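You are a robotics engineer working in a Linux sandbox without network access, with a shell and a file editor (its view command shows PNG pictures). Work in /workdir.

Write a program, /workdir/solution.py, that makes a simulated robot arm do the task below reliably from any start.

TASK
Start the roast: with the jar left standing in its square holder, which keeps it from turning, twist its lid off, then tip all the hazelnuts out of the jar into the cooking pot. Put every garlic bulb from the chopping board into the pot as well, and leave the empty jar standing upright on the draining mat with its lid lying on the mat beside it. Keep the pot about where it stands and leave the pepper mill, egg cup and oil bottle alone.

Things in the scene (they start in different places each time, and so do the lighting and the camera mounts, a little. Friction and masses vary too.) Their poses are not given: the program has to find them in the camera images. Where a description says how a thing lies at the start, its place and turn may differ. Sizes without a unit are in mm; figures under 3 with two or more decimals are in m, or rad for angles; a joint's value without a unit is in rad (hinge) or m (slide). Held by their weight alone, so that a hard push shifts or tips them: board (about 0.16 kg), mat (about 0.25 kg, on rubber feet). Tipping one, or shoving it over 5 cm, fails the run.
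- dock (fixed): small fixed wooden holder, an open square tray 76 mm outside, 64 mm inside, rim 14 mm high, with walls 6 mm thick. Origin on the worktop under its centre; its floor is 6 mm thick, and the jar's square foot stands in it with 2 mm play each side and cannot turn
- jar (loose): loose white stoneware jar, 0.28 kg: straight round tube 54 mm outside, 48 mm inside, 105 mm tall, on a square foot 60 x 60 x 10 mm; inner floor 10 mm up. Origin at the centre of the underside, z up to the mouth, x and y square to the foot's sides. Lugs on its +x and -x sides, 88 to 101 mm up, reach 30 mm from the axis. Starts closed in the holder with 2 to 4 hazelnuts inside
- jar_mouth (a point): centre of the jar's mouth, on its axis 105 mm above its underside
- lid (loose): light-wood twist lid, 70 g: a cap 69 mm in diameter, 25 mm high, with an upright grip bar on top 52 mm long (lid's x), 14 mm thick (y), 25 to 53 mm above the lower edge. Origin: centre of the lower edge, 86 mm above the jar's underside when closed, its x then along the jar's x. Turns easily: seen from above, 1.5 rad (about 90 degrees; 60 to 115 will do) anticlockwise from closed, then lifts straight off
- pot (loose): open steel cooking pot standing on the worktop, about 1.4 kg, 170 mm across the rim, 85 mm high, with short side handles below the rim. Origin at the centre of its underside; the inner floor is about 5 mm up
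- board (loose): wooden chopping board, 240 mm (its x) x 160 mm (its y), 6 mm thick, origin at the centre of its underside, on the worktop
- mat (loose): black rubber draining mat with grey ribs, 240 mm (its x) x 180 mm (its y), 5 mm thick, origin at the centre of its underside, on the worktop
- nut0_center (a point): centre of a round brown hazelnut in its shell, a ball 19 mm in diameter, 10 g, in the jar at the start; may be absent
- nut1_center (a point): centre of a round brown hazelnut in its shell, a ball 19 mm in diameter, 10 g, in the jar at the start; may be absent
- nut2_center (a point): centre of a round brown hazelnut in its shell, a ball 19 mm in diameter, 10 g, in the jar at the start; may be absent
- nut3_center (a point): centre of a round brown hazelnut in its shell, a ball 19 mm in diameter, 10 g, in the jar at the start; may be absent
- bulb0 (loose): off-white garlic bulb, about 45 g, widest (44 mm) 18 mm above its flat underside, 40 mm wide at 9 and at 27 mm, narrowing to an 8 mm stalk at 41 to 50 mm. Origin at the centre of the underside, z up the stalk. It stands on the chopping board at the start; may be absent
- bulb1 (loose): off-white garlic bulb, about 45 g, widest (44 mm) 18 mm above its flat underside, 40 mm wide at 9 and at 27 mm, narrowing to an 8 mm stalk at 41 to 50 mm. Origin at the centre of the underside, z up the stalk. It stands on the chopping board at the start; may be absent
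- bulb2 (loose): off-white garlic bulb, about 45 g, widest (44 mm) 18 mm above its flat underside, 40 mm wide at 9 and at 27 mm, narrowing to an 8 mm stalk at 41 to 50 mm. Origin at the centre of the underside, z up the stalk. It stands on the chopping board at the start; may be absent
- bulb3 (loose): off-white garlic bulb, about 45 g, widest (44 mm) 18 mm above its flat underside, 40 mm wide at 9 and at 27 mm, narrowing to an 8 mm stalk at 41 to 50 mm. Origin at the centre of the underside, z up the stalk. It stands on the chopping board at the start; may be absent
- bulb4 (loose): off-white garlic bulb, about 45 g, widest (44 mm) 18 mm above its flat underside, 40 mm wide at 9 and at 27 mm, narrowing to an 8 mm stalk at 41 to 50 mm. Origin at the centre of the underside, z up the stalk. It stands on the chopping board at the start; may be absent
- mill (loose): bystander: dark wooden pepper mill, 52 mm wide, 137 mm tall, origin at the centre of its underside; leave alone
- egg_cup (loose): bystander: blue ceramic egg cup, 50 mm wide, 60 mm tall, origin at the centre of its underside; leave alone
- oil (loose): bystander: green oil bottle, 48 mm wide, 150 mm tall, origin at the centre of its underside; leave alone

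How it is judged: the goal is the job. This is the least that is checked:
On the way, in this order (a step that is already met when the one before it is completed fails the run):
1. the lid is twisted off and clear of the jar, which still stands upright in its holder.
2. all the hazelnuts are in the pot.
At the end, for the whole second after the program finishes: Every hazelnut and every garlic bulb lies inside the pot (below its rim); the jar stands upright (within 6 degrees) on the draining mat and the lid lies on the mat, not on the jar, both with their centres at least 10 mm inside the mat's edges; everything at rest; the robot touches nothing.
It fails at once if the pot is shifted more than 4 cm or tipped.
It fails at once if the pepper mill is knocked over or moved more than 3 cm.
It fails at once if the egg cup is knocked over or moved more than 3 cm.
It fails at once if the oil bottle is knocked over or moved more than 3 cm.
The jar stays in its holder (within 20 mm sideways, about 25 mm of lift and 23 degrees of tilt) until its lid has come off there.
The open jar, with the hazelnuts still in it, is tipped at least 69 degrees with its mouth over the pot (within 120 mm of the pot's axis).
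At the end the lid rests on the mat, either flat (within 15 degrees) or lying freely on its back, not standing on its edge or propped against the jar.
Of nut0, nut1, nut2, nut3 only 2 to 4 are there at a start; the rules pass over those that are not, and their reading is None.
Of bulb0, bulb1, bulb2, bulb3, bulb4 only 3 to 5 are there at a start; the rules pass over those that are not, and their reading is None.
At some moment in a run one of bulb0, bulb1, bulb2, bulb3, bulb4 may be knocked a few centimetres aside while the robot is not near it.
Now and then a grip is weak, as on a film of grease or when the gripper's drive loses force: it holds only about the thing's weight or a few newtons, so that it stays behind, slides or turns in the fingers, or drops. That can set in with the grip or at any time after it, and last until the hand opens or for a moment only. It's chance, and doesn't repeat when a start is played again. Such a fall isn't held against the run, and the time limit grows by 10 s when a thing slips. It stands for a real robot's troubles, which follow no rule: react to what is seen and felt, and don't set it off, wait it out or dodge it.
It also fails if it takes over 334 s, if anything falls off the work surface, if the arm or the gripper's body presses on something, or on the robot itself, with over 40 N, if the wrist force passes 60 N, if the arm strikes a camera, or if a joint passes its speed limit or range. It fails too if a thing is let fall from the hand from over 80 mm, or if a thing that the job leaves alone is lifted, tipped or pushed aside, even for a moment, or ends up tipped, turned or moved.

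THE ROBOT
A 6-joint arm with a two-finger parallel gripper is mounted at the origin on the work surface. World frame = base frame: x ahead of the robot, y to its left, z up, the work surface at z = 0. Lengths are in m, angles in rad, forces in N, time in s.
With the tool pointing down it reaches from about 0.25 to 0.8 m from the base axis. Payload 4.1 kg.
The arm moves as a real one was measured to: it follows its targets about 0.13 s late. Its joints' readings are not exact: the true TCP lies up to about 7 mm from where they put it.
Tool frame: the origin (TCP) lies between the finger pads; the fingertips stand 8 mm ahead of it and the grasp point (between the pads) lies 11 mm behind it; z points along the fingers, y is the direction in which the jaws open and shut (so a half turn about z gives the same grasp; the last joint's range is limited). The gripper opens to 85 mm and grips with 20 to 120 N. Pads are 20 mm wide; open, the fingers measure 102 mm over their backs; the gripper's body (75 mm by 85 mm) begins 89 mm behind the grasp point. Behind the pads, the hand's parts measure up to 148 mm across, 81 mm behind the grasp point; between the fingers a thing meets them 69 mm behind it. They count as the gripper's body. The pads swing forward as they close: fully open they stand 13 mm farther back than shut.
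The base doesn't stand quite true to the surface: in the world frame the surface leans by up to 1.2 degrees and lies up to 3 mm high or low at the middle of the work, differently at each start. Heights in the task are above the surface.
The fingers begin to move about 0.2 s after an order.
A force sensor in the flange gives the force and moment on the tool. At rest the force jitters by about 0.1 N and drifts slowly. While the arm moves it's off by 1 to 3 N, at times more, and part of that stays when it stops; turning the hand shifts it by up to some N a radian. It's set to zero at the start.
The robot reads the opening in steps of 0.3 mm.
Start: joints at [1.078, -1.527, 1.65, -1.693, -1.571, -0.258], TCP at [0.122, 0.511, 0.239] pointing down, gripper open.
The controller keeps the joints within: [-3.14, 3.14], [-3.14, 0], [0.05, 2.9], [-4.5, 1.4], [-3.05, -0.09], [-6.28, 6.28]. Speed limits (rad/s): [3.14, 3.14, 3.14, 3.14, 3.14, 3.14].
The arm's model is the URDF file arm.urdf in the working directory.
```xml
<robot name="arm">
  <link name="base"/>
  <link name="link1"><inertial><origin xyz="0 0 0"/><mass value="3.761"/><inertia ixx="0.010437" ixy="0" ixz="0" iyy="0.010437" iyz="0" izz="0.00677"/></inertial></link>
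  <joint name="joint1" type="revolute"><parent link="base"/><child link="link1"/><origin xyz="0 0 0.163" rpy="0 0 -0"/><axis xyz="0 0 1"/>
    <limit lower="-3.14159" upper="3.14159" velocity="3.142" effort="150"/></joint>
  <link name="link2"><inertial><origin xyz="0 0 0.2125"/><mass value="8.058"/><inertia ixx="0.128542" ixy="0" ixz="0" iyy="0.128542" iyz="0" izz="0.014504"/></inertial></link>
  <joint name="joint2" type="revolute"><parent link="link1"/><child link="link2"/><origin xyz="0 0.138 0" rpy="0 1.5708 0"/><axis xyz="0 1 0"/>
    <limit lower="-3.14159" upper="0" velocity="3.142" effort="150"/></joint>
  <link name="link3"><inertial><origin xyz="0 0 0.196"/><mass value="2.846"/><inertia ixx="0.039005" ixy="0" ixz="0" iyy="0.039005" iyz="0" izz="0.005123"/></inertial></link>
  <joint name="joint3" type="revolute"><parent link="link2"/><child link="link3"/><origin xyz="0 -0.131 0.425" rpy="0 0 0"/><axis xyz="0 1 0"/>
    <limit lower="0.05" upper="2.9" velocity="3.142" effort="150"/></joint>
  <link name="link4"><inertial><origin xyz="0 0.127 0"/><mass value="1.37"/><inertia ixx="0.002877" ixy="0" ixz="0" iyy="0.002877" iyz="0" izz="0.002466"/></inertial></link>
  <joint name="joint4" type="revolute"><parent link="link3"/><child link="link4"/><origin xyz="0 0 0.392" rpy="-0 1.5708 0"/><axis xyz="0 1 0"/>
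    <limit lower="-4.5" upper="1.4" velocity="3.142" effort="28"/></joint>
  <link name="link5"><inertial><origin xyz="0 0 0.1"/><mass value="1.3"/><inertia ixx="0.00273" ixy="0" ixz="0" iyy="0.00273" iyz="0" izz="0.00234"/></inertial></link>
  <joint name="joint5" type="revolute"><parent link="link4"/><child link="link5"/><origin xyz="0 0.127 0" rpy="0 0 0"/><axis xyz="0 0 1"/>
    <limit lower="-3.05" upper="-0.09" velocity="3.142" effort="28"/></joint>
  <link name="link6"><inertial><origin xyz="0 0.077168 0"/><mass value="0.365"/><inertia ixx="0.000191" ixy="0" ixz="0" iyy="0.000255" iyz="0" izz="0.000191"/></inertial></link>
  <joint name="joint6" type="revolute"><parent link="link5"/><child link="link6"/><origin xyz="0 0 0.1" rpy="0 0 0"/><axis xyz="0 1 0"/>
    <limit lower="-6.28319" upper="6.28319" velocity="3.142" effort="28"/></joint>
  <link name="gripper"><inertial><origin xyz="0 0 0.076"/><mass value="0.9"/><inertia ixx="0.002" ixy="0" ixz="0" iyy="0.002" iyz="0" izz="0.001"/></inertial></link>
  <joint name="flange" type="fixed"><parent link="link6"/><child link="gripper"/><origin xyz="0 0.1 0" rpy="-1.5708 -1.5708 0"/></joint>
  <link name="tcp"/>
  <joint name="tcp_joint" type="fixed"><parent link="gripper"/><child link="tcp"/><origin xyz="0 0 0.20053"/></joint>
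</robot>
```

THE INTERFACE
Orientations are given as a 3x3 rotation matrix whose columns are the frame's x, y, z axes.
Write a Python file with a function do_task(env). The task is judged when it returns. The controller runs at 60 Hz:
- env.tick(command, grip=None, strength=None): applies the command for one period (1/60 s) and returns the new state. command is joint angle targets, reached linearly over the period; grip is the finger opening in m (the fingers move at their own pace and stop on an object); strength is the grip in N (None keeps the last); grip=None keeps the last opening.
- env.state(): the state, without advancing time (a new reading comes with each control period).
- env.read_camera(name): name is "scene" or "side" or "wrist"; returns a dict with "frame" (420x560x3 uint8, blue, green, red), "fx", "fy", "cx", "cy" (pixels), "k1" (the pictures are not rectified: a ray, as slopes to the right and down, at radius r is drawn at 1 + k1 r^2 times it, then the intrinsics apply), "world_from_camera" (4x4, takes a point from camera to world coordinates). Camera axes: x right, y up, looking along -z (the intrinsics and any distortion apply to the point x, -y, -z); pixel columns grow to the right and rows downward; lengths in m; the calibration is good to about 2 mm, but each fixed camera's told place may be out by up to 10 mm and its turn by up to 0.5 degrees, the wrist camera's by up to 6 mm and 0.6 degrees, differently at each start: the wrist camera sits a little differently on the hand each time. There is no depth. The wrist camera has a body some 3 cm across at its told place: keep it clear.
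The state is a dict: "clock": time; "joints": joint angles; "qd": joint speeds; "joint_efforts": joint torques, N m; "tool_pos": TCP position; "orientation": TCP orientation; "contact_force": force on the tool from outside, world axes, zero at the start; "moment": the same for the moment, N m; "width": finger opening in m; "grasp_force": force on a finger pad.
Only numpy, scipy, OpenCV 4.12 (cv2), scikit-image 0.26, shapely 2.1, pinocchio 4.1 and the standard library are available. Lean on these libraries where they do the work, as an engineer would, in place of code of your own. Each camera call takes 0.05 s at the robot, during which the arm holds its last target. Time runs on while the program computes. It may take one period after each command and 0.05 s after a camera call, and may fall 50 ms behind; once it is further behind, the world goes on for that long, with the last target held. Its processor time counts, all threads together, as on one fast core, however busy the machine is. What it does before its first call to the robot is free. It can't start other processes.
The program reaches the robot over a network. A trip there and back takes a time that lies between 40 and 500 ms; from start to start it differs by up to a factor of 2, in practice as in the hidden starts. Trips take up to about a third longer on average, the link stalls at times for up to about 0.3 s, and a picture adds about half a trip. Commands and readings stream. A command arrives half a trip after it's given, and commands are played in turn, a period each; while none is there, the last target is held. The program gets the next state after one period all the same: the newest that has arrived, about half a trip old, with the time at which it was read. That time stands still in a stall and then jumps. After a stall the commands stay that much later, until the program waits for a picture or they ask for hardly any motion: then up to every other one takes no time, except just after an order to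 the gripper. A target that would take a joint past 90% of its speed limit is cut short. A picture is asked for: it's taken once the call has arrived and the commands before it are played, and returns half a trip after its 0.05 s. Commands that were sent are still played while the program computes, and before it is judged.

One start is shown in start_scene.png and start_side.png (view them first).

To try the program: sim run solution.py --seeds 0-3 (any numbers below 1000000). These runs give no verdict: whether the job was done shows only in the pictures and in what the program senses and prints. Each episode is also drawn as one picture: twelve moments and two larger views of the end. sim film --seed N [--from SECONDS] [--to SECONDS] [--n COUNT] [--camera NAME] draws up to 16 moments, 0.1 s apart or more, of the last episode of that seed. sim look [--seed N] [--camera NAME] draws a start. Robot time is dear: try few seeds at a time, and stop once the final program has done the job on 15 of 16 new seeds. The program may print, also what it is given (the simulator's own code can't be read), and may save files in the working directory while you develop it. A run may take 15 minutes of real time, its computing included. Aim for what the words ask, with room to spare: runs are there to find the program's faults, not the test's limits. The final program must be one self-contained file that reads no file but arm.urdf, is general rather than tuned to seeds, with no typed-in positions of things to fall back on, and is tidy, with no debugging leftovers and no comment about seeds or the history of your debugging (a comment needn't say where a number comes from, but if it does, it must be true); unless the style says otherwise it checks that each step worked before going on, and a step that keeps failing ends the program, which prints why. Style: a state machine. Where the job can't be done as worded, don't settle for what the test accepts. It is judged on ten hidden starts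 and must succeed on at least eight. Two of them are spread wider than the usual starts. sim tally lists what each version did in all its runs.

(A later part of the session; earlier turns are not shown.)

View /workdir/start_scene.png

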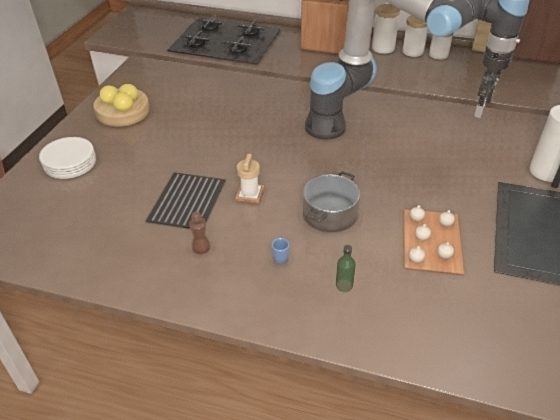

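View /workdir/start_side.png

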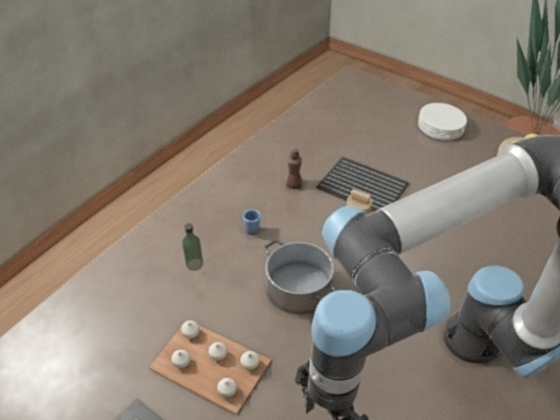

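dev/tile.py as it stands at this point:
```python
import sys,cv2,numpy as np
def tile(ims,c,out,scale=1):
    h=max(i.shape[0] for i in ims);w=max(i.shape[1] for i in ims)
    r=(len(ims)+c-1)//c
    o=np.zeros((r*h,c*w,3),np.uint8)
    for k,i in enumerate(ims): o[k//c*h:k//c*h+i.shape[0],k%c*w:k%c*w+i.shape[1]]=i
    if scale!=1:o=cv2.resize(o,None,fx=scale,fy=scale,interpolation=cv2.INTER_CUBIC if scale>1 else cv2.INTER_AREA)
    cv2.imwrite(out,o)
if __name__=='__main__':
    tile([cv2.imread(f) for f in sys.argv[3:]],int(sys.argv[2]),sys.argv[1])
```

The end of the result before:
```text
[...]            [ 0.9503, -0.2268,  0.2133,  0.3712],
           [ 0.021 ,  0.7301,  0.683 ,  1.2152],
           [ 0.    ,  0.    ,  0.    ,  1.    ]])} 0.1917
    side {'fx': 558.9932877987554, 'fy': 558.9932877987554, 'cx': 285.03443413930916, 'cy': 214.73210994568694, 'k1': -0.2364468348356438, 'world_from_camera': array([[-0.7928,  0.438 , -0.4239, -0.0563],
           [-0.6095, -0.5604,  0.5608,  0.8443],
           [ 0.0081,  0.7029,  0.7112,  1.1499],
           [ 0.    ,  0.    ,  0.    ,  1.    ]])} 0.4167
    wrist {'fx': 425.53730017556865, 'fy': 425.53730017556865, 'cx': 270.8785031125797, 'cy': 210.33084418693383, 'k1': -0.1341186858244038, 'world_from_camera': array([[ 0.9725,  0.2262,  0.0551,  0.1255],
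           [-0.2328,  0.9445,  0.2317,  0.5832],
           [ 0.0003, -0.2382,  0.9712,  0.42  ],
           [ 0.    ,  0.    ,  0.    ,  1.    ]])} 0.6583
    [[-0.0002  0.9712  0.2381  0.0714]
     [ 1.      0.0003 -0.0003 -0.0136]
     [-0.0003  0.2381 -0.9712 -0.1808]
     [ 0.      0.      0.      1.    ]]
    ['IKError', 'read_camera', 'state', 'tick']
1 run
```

```bash
cd /workdir; cat > dev/probe1.py <<'E'
import numpy as np, pickle, time, os, pinocchio as pin
from scipy.spatial.transform import Rotation as Rot
M=pin.buildModelFromUrdf('arm.urdf');D=M.createData();F=M.getFrameId('tcp')
def ik(p,R,q):
    q=q.copy();T=pin.SE3(R,np.array(p,float))
    for _ in range(200):
        pin.framesForwardKinematics(M,D,q);e=pin.log(D.oMf[F].actInv(T)).vector
        if np.abs(e).max()<1e-6:break
        J=pin.computeFrameJacobian(M,D,q,F);d=np.linalg.solve(J.T@J+1e-5*np.eye(6),J.T@e);q+=d*min(1,.3/np.abs(d).max())
    return q
def down(yaw,tilt=0): return Rot.from_euler('z',yaw).as_matrix()@np.diag([1,-1,-1.])@Rot.from_euler('y',tilt).as_matrix()
def do_task(env):
    s=env.state();q=s['joints'].copy();out=[]
    def snap(n):
        c=env.read_camera(n);out.append((n,c,env.state()))
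    def go(q1,g=None):
        nonlocal q
        n=int(60*max(.7,np.abs(q1-q).max()*1.4))
        for i in range(1,n+1):
            t=i/n;env.tick(q+(q1-q)*(10*t**3-15*t**4+6*t**5),g)
        q=q1
        for i in range(20):env.tick(q)
    snap('scene');snap('side');snap('wrist')
    for a in (55,27,0,-27,-55):
        a=np.radians(a);go(ik([.45*np.cos(a),.45*np.sin(a),.38],down(a,.33),q));snap('wrist')
    snap('scene');snap('side')
    go(q,0.0);go(q);snap('wrist')
    pickle.dump(out,open('dev/data/s_%.4f.pkl'%out[0][1]['fx'],'wb'));print(out[0][1]['fx'],[round(o[2]['clock'],2) for o in out])
E
mkdir -p dev/data; sim run dev/probe1.py --seeds 0-5; ls dev/data
```

```text
seed 0: ran (11.18 s)
  peaks (forces smoothed over 0.04 s; joint_speed as a share of its limit): {'wrist_N': 3.4, 'joint_speed': 0.4}
  printed:
    568.0896519095274 [0.19, 0.42, 0.66, 1.93, 3.22, 4.48, 5.77, 7.03, 7.27, 7.51, 9.82]
seed 1: ran (12.4 s)
  peaks (forces smoothed over 0.04 s; joint_speed as a share of its limit): {'wrist_N': 3.41, 'joint_speed': 0.4}
  printed:
    568.0896519095274 [0.25, 0.57, 0.93, 2.31, 3.73, 5.13, 6.5, 7.92, 8.26, 8.59, 11.01]
seed 2: ran (11.96 s)
  peaks (forces smoothed over 0.04 s; joint_speed as a share of its limit): {'wrist_N': 3.45, 'joint_speed': 0.4}
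  printed:
    568.0896519095274 [0.21, 0.51, 0.82, 2.16, 3.52, 4.86, 6.19, 7.55, 7.87, 8.2, 10.57]
seed 3: ran (11.27 s)
  peaks (forces smoothed over 0.04 s; joint_speed as a share of its limit): {'wrist_N': 3.43, 'joint_speed': 0.4}
  printed:
    568.0896519095274 [0.17, 0.42, 0.66, 1.93, 3.22, 4.52, 5.78, 7.09, 7.32, 7.58, 9.92]
seed 4: ran (11.4 s)
  peaks (forces smoothed over 0.04 s; joint_speed as a share of its limit): {'wrist_N': 3.39, 'joint_speed': 0.4}
  printed:
    568.0896519095274 [0.17, 0.42, 0.68, 1.97, 3.28, 4.6, 5.91, 7.18, 7.45, 7.71, 10.03]
seed 5: ran (11.99 s)
  peaks (forces smoothed over 0.04 s; joint_speed as a share of its limit): {'wrist_N': 3.41, 'joint_speed': 0.4}
  printed:
    568.0896519095274 [0.23, 0.54, 0.84, 2.17, 3.53, 4.88, 6.25, 7.6, 7.91, 8.22, 10.6]
seed 0 drawn, picture: /workdir/pics/film_7_0.png
seed 1 drawn, picture: /workdir/pics/film_7_1.png
seed 2 drawn, picture: /workdir/pics/film_7_2.png
seed 3 drawn, picture: /workdir/pics/film_7_3.png
seed 4 drawn, picture: /workdir/pics/film_7_4.png
seed 5 drawn, picture: /workdir/pics/film_7_5.png
6 run
s_568.0897.pkl
```

```bash
cd /workdir; mv dev/data/s_568.0897.pkl dev/data/survey5.pkl; cat > dev/v.py <<'E'
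import pickle,sys,numpy as np
sys.path.insert(0,'dev');from tile import tile
o=pickle.load(open('dev/data/survey5.pkl','rb'))
tile([c['frame'] for n,c,s in o[2:]],3,'dev/t.png')
np.set_printoptions(precision=4,suppress=True)
for n,c,s in o:
    if n=='wrist':
        T=np.eye(4);T[:3,:3]=s['orientation'];T[:3,3]=s['tool_pos']
        print((np.linalg.inv(T)@c['world_from_camera'])[:3].ravel(),s['width'],s['contact_force'],s['grasp_force'])
E
python dev/v.py
```

View /workdir/dev/t.png

View /workdir/pics/film_7_4.png

```text
[-0.0002  0.9712  0.2381  0.0714  1.      0.0003 -0.0003 -0.0136 -0.0003
  0.2381 -0.9712 -0.1808] 0.085466 [0.0906 0.4843 0.012 ] 0.0
[-0.0001  0.9712  0.2382  0.0714  1.      0.0002 -0.0003 -0.0136 -0.0003
  0.2382 -0.9712 -0.1808] 0.085466 [-0.1224  1.2351 -1.5055] 0.0
[-0.0001  0.9712  0.2381  0.0714  1.      0.0002 -0.0003 -0.0136 -0.0003
  0.2381 -0.9712 -0.1808] 0.085466 [-0.701   2.7499 -0.8132] 0.0
[ 0.0001  0.9712  0.2381  0.0714  1.     -0.0001 -0.0003 -0.0137 -0.0002
  0.2381 -0.9712 -0.1808] 0.085466 [ 0.4237  4.9881 -1.2307] 0.0
[-0.0001  0.9712  0.2381  0.0714  1.      0.0002 -0.0003 -0.0136 -0.0003
  0.2381 -0.9712 -0.1808] 0.085466 [ 1.7292  6.1692 -1.341 ] 0.0
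[-0.0001  0.9712  0.2381  0.0714  1.      0.0001 -0.0003 -0.0136 -0.0003
  0.2381 -0.9712 -0.1808] 0.085466 [ 4.5452  5.5318 -0.8191] 0.0
[-0.0002  0.9712  0.2381  0.0714  1.      0.0002 -0.0003 -0.0136 -0.0003
  0.2381 -0.9712 -0.1808] 0.0 [ 4.3715  5.6535 -1.0683] 0.0
```

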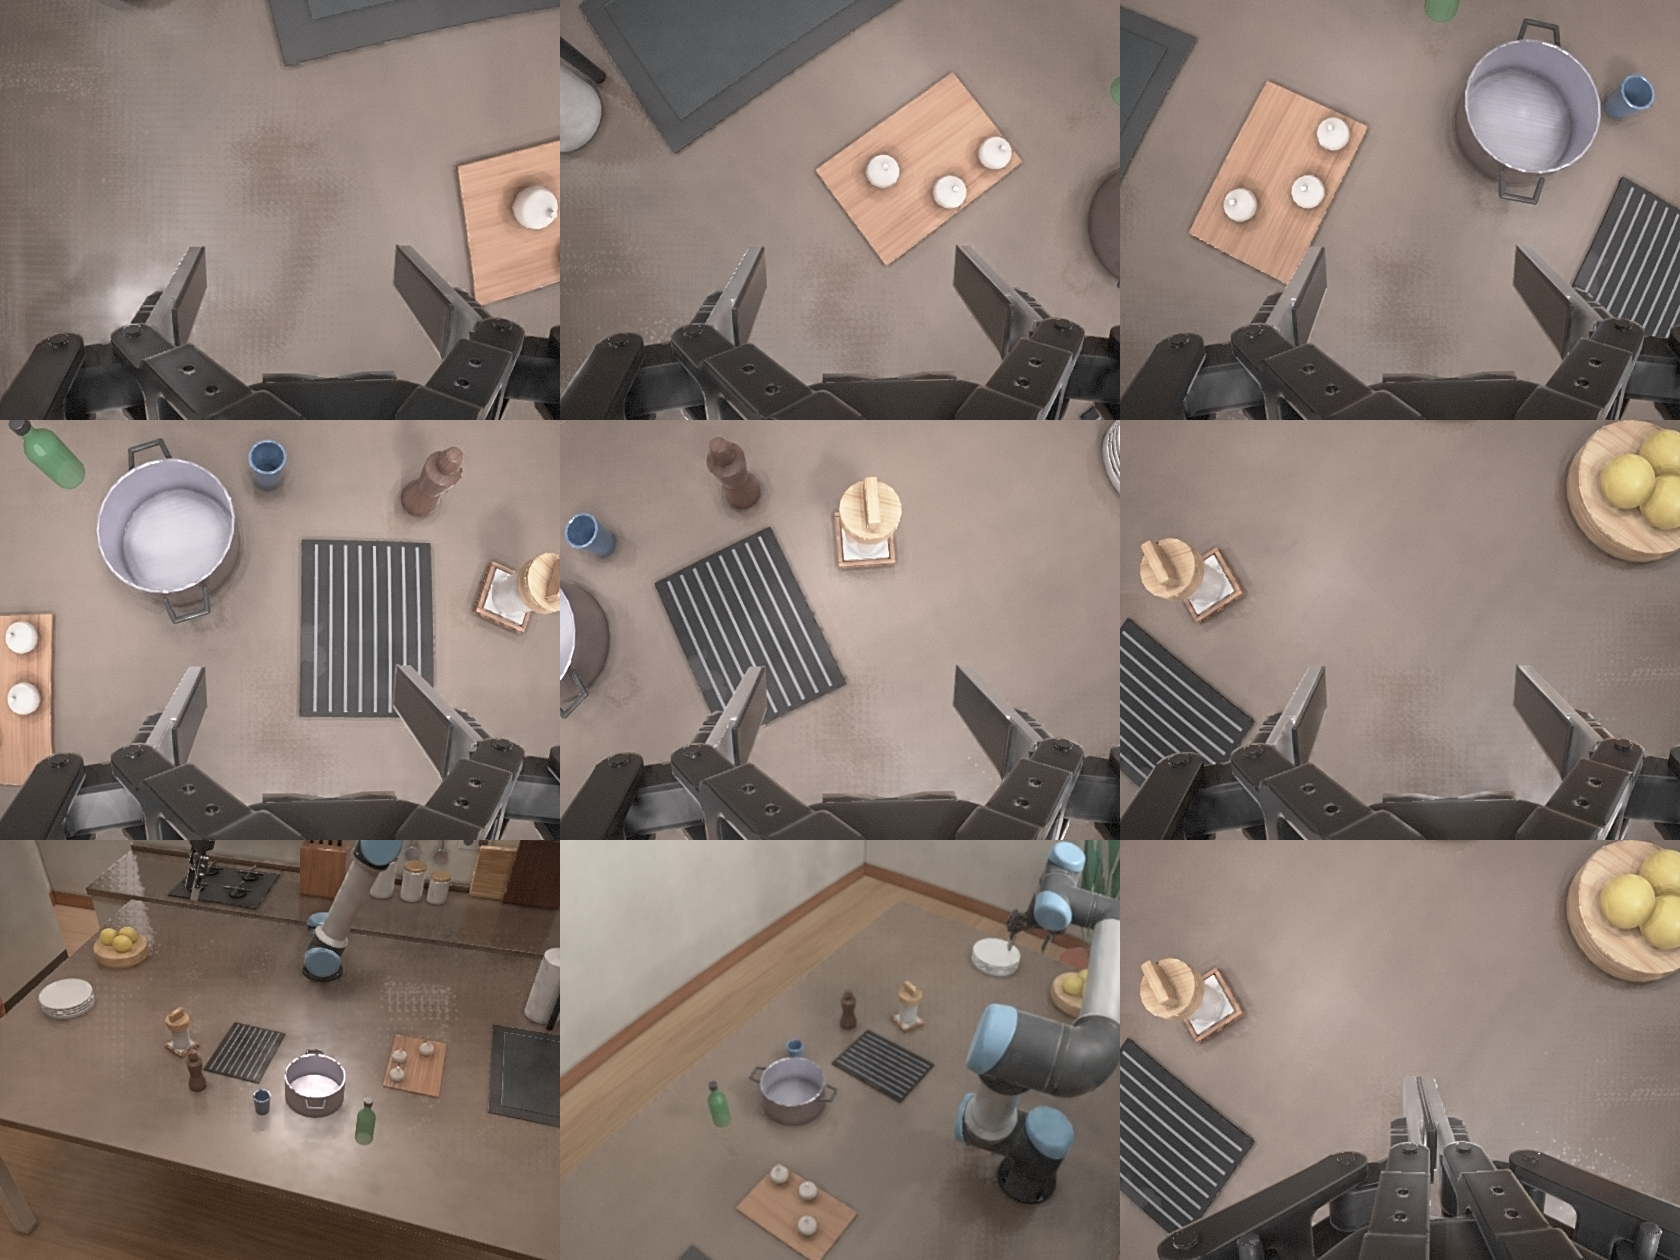

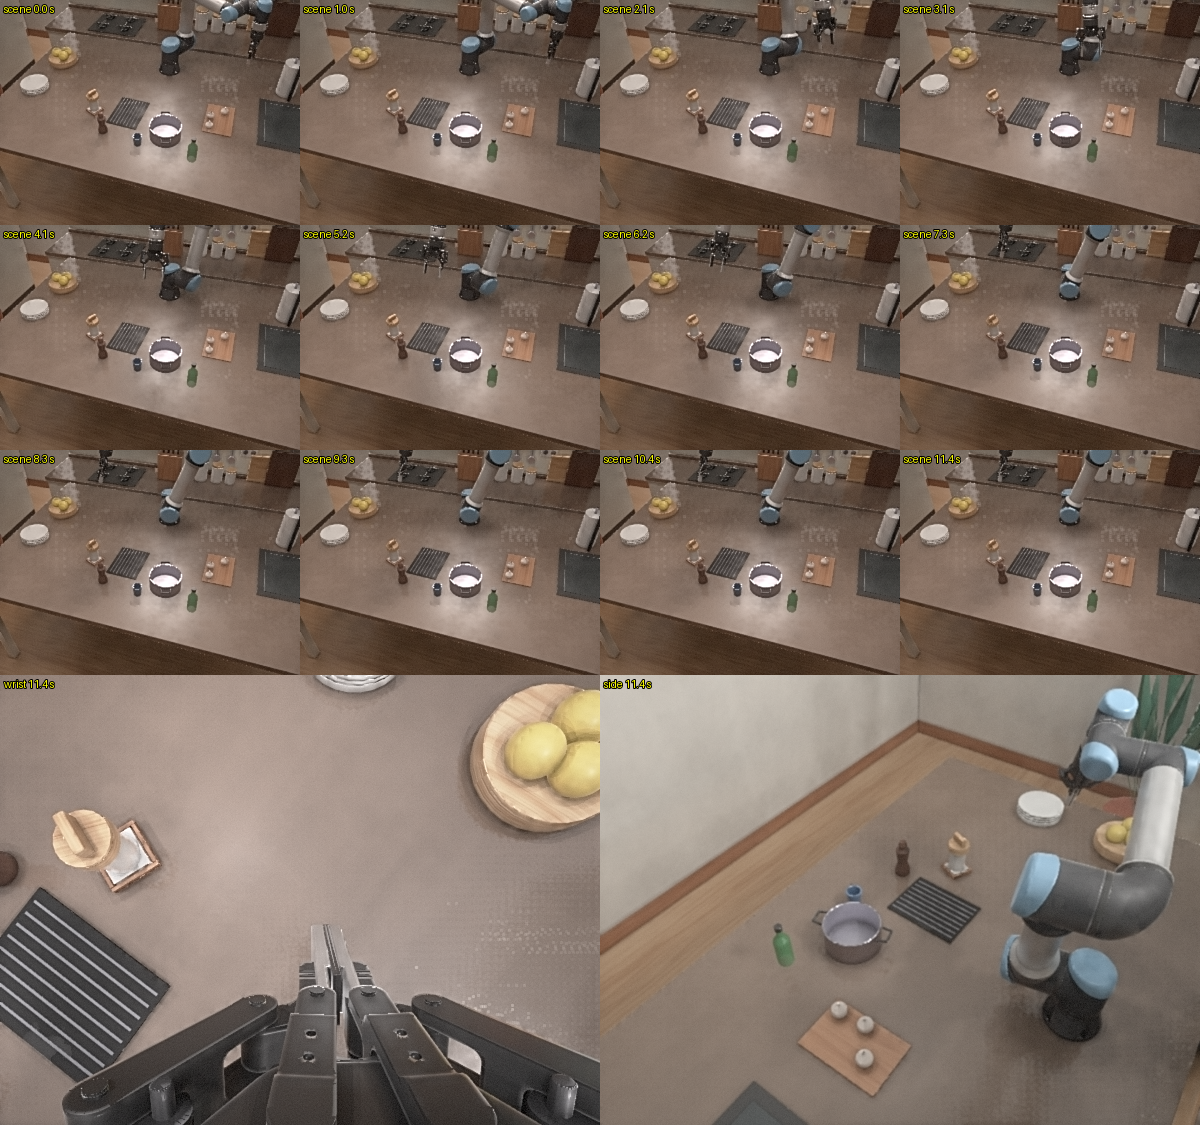

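```bash
cd /workdir; mv dev/data/survey5.pkl dev/data/s_old4.pkl; python - <<'E'
s=open('dev/probe1.py').read()
s=s.replace("(55,27,0,-27,-55)","(56,28,0,-28,-56)").replace(".38],down(a,.33)",".42],down(a,.36)")
s=s.replace("%out[0][1]['fx'],'wb'));print(out[0][1]['fx'],","%out[0][1]['world_from_camera'][0,3],'wb'));print(out[0][1]['world_from_camera'][0,3],")
s=s.replace("    snap('scene');snap('side')\n    go(q,0.0);go(q);snap('wrist')\n","    snap('side')\n")
open('dev/probe1.py','w').write(s)
E
sim run dev/probe1.py --seeds 6-13 | grep -A1 -E "^seed.*ran|printed" | grep -v -E "peaks|printed|--"; ls dev/data
cat > dev/v.py <<'E'
import pickle,sys,numpy as np,glob
sys.path.insert(0,'dev');from tile import tile
ims=[]
for f in sorted(glob.glob('dev/data/s_1*.pkl')):
    o=pickle.load(open(f,'rb'));ims+=[c['frame'] for n,c,s in o[3:8]]
tile(ims,5,'dev/t.png',.66)
E
python dev/v.py
```

View /workdir/dev/t.png

```text
seed 6: ran (10.04 s)
    1.7311005335161191 [0.28, 0.65, 0.95, 2.48, 3.92, 5.35, 6.81, 8.23, 8.62]
seed 7: ran (8.71 s)
    1.6936158573425044 [0.18, 0.41, 0.65, 1.93, 3.23, 4.52, 5.8, 7.1, 7.34]
seed 8: ran (8.82 s)
    1.755150008033183 [0.21, 0.47, 0.72, 1.99, 3.35, 4.63, 5.92, 7.22, 7.46]
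seed 9: ran (9.51 s)
    1.732287281914202 [0.25, 0.57, 0.91, 2.29, 3.64, 5.03, 6.39, 7.78, 8.09]
seed 10: ran (8.88 s)
    1.7306951941185185 [0.18, 0.44, 0.71, 2.0, 3.29, 4.59, 5.96, 7.27, 7.52]
seed 11: ran (8.57 s)
    1.6961973829618466 [0.17, 0.39, 0.6, 1.89, 3.17, 4.45, 5.72, 6.98, 7.22]
seed 12: ran (9.26 s)
    1.7013791421387217 [0.2, 0.54, 0.85, 2.19, 3.53, 4.88, 6.23, 7.58, 7.88]
seed 13: ran (9.32 s)
    1.7475506506819118 [0.23, 0.54, 0.85, 2.18, 3.55, 4.91, 6.26, 7.62, 7.94]
s_1.6936.pkl
s_1.6962.pkl
s_1.7014.pkl
s_1.7307.pkl
s_1.7311.pkl
s_1.7323.pkl
s_1.7476.pkl
s_1.7552.pkl
s_old4.pkl
```

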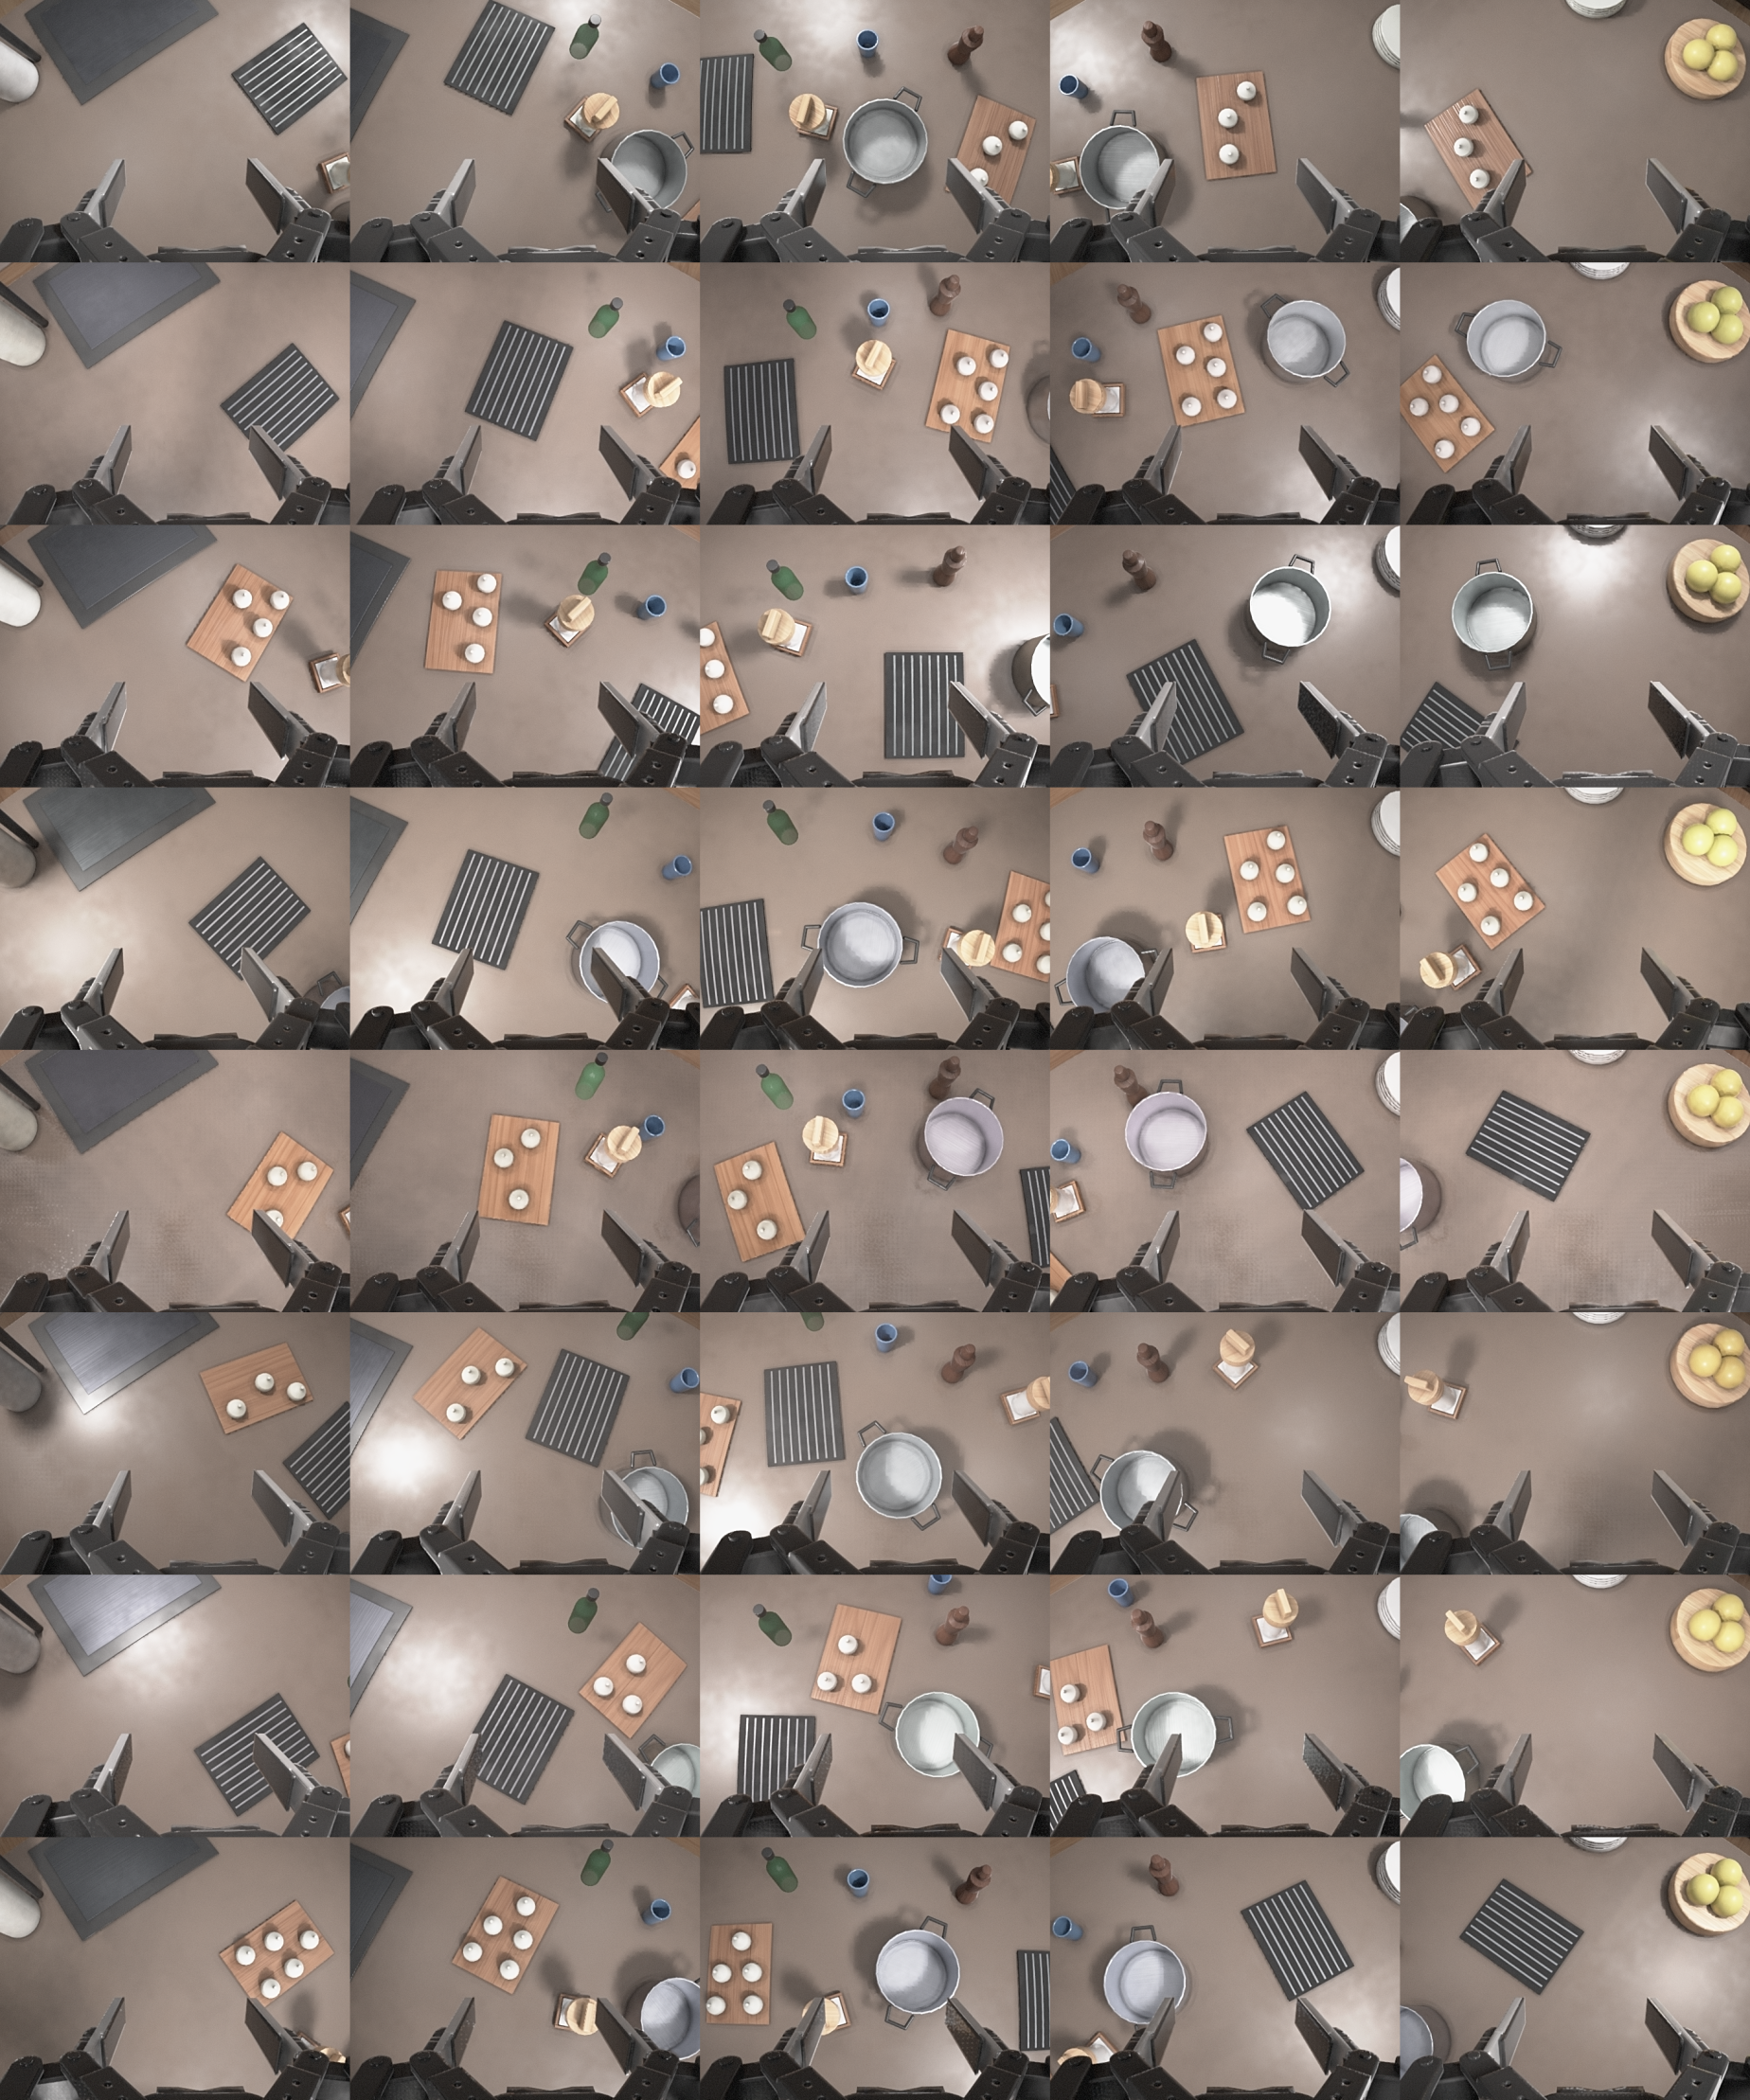

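```bash
cd /workdir; cat > dev/v.py <<'E'
import pickle,sys,numpy as np,glob,cv2
sys.path.insert(0,'dev');from tile import tile
ims=[]
for f in sorted(glob.glob('dev/data/s_1*.pkl'))[:4]:
    o=pickle.load(open(f,'rb'));m=np.median([c['frame'] for n,c,s in o[2:8]],0).astype(np.uint8)
    ims.append(m[230:410,110:530])
tile(ims[:3],1,'dev/t.png',4)
E
python dev/v.py
```

View /workdir/dev/t.png

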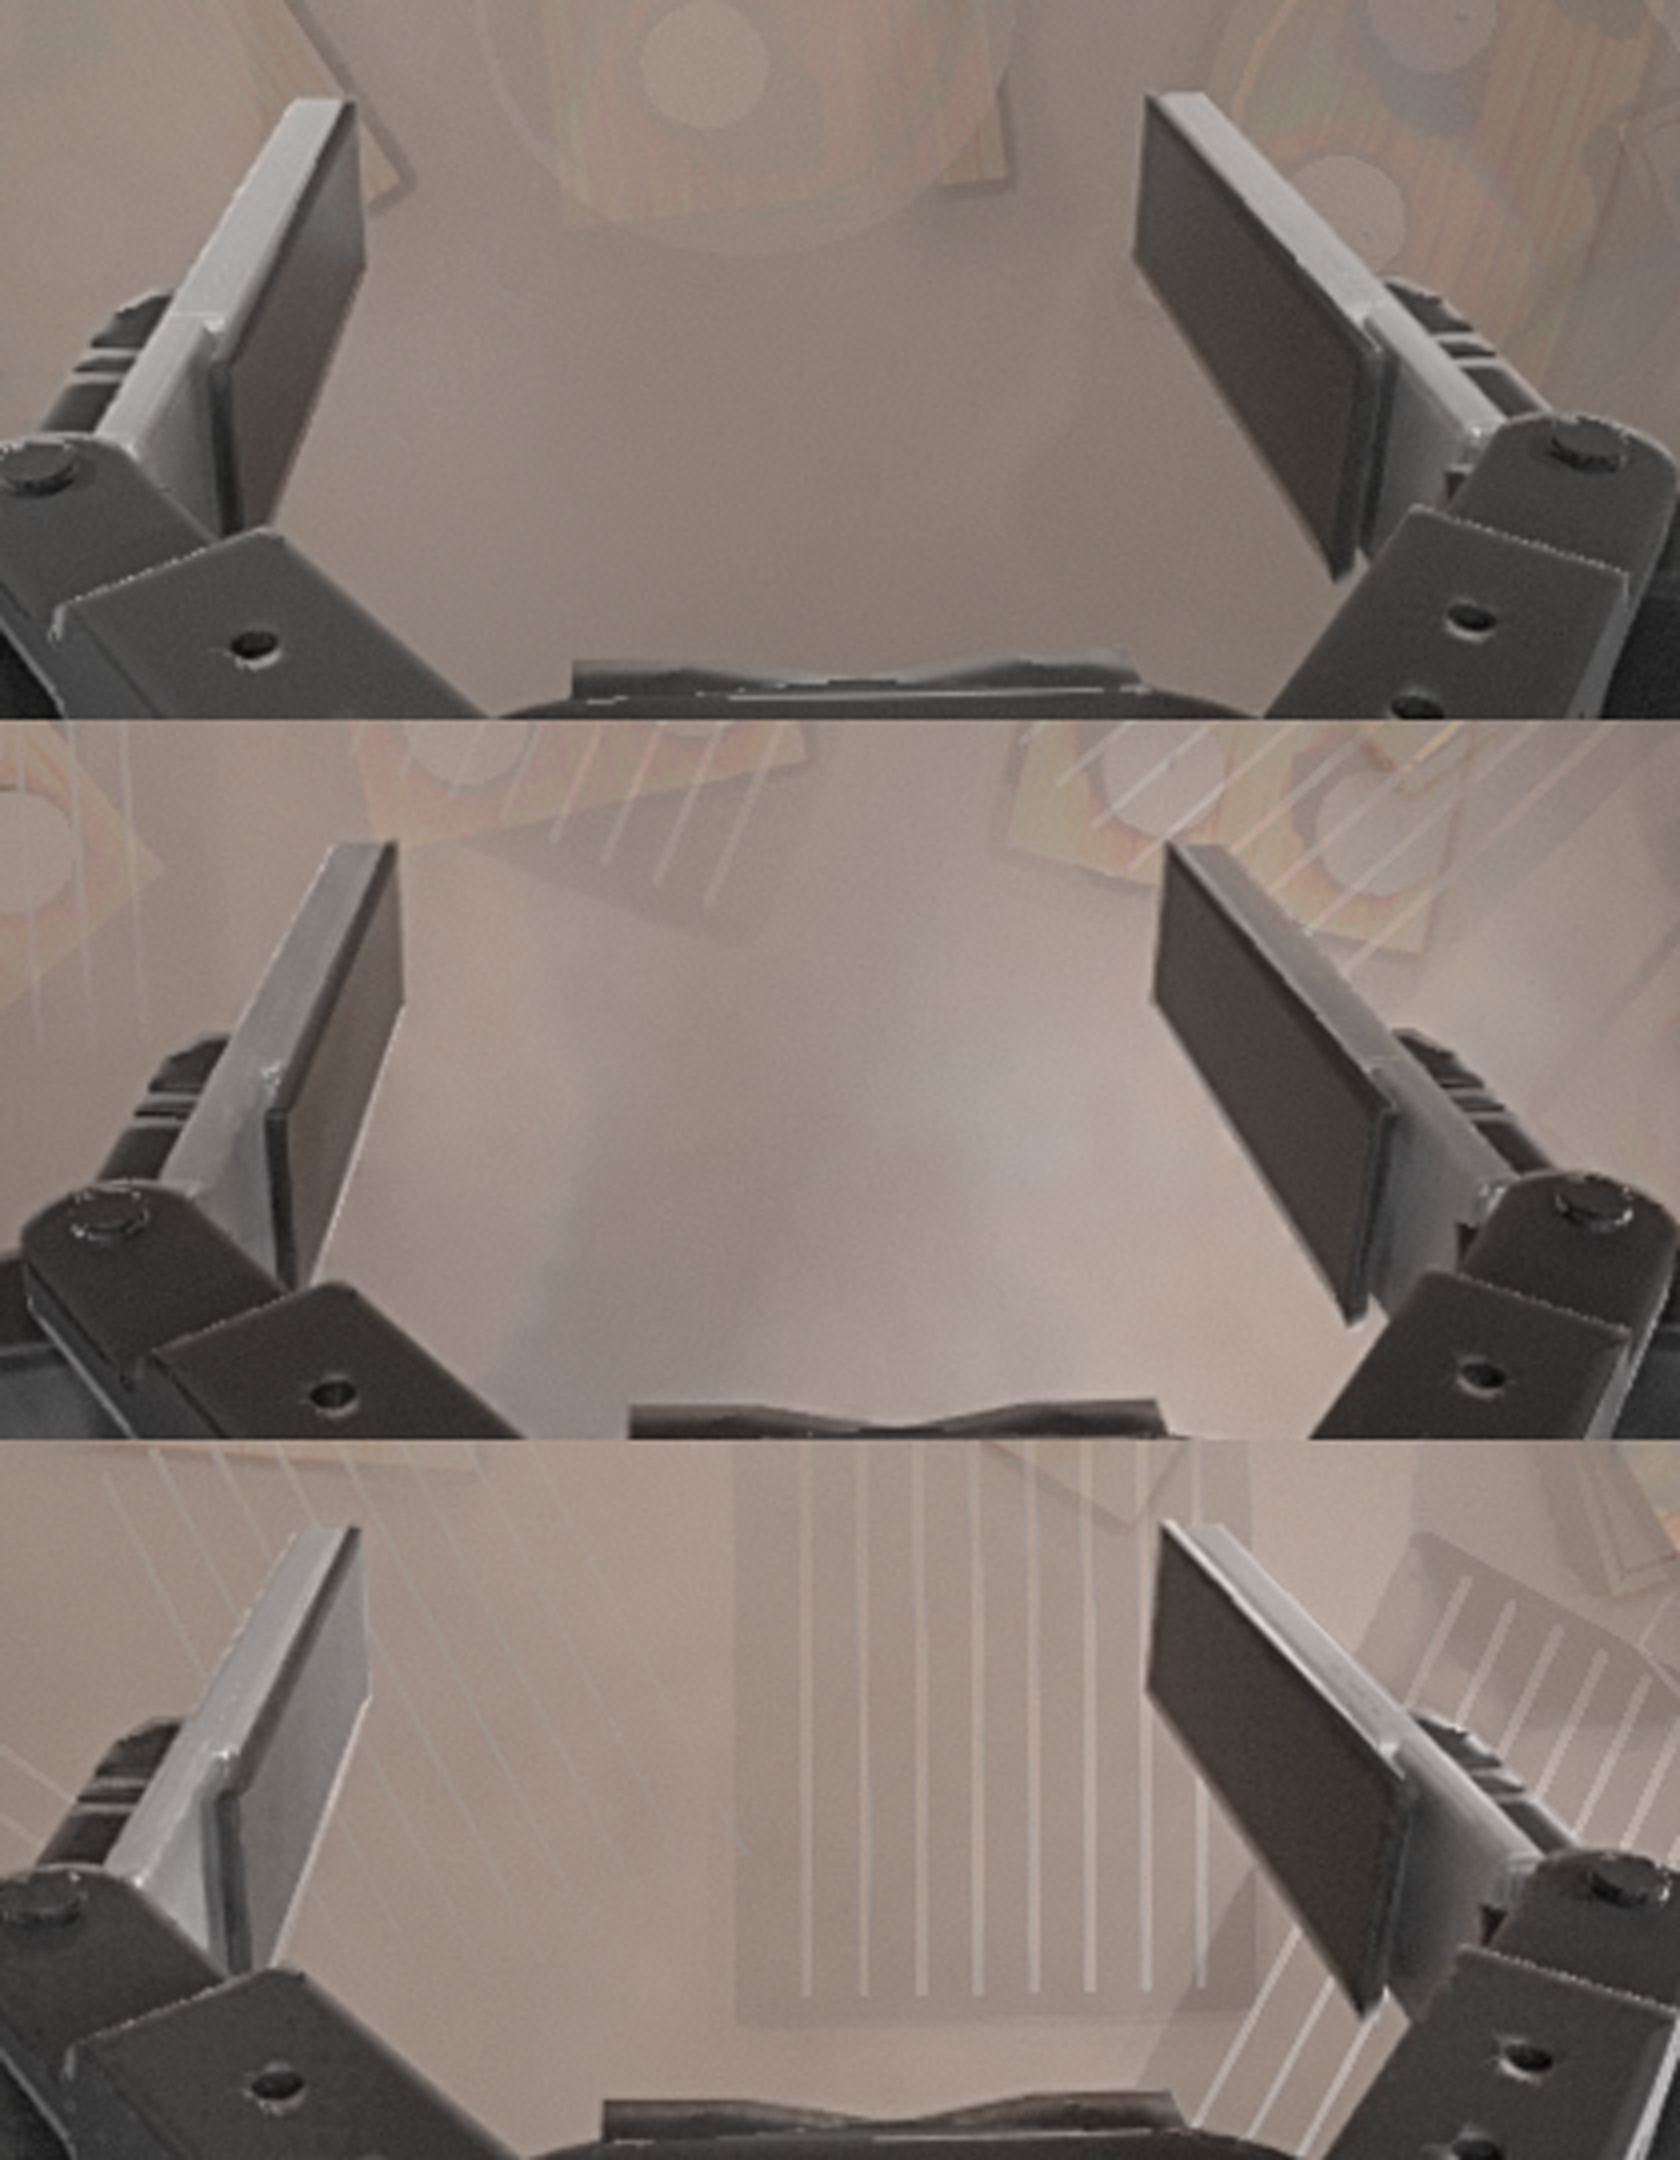

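```bash
cd /workdir; cat > dev/v.py <<'E'
import pickle,sys,numpy as np,glob,cv2
from scipy.optimize import least_squares
from scipy.spatial.transform import Rotation as Rot
sys.path.insert(0,'dev');from tile import tile
np.set_printoptions(precision=4,suppress=True)
fs=sorted(glob.glob('dev/data/s_1*.pkl'))
o=pickle.load(open(fs[0],'rb'));n,c,s=o[2]
T=np.eye(4);T[:3,:3]=s['orientation'];T[:3,3]=s['tool_pos'];M=np.linalg.inv(T)@c['world_from_camera']@np.diag([1,-1,-1,1])
def proj(P):
    p=(P-M[:3,3])@M[:3,:3];xy=p[:,:2]/p[:,2:];xy=xy*(1+c['k1']*(xy**2).sum(1,keepdims=True));return xy*c['fx']+[c['cx'],c['cy']]
# hand-read corners (4x zoom): Ltipnear,Ltipfar,Rtipnear,Rtipfar,Lbasenear,Rbasenear,Rbasefar
obs=[[(355,100),(365,266),(1146,95),(1134,255),(230,365),(1368,352),(1338,582)],
[(396,842-720),(404,1002-720),(1166,842-720),(1153,1000-720),(284,1113-720),(1382,1110-720),(1350,1326-720)],
[(360,1526-1440),(371,1697-1440),(1161,1520-1440),(1147,1690-1440),(240,1790-1440),(1395,1780-1440),(1365,2018-1440)]]
obs=(np.array(obs)+.5)/4-.5+[110,230]
def pts(a,h,zt,zb): return np.array([[a,-h,zt],[-a,-h,zt],[a,h,zt],[-a,h,zt],[a,-h,zb],[a,h,zb],[-a,h,zb]])
def res(x):
    r=[]
    for k in range(3):
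        d=x[2+6*k:8+6*k];P=pts(x[0],.0427,-.005,x[1]);P=Rot.from_rotvec(d[3:]).apply(P-M[:3,3])+M[:3,3]+d[:3]
        r+=list((proj(P)-obs[k]).ravel())+list(d[3:]/.01)
    return r
x=least_squares(res,[.01,-.042]+[0]*18);print(x.x[:2],x.x[2:].reshape(3,6),np.abs(x.fun).max())
ims=[]
for f in fs:
    o=pickle.load(open(f,'rb'));ims.append(np.hstack([cv2.cvtColor(o[k][1]['frame'],cv2.COLOR_BGR2LAB) for k in (4,6)]))
L=np.vstack(ims[:4]).astype(float)
a=np.clip((L[...,1]-128)*5+64,0,255);b=np.clip((L[...,2]-128)*5+64,0,255)
cv2.imwrite('dev/t.png',cv2.resize(cv2.applyColorMap(np.hstack([a,b]).astype(np.uint8),cv2.COLORMAP_TURBO),None,fx=.8,fy=.8))
E
python dev/v.py
```

View /workdir/dev/t.png

```text
[ 0.01   -0.0653] [[ 0.0007 -0.0015 -0.003   0.003  -0.0041 -0.0033]
 [-0.0046  0.0009  0.0002 -0.0057  0.0025  0.0023]
 [ 0.0029  0.0004 -0.0048  0.0057 -0.0048  0.0014]] 1.6065366425438015
```

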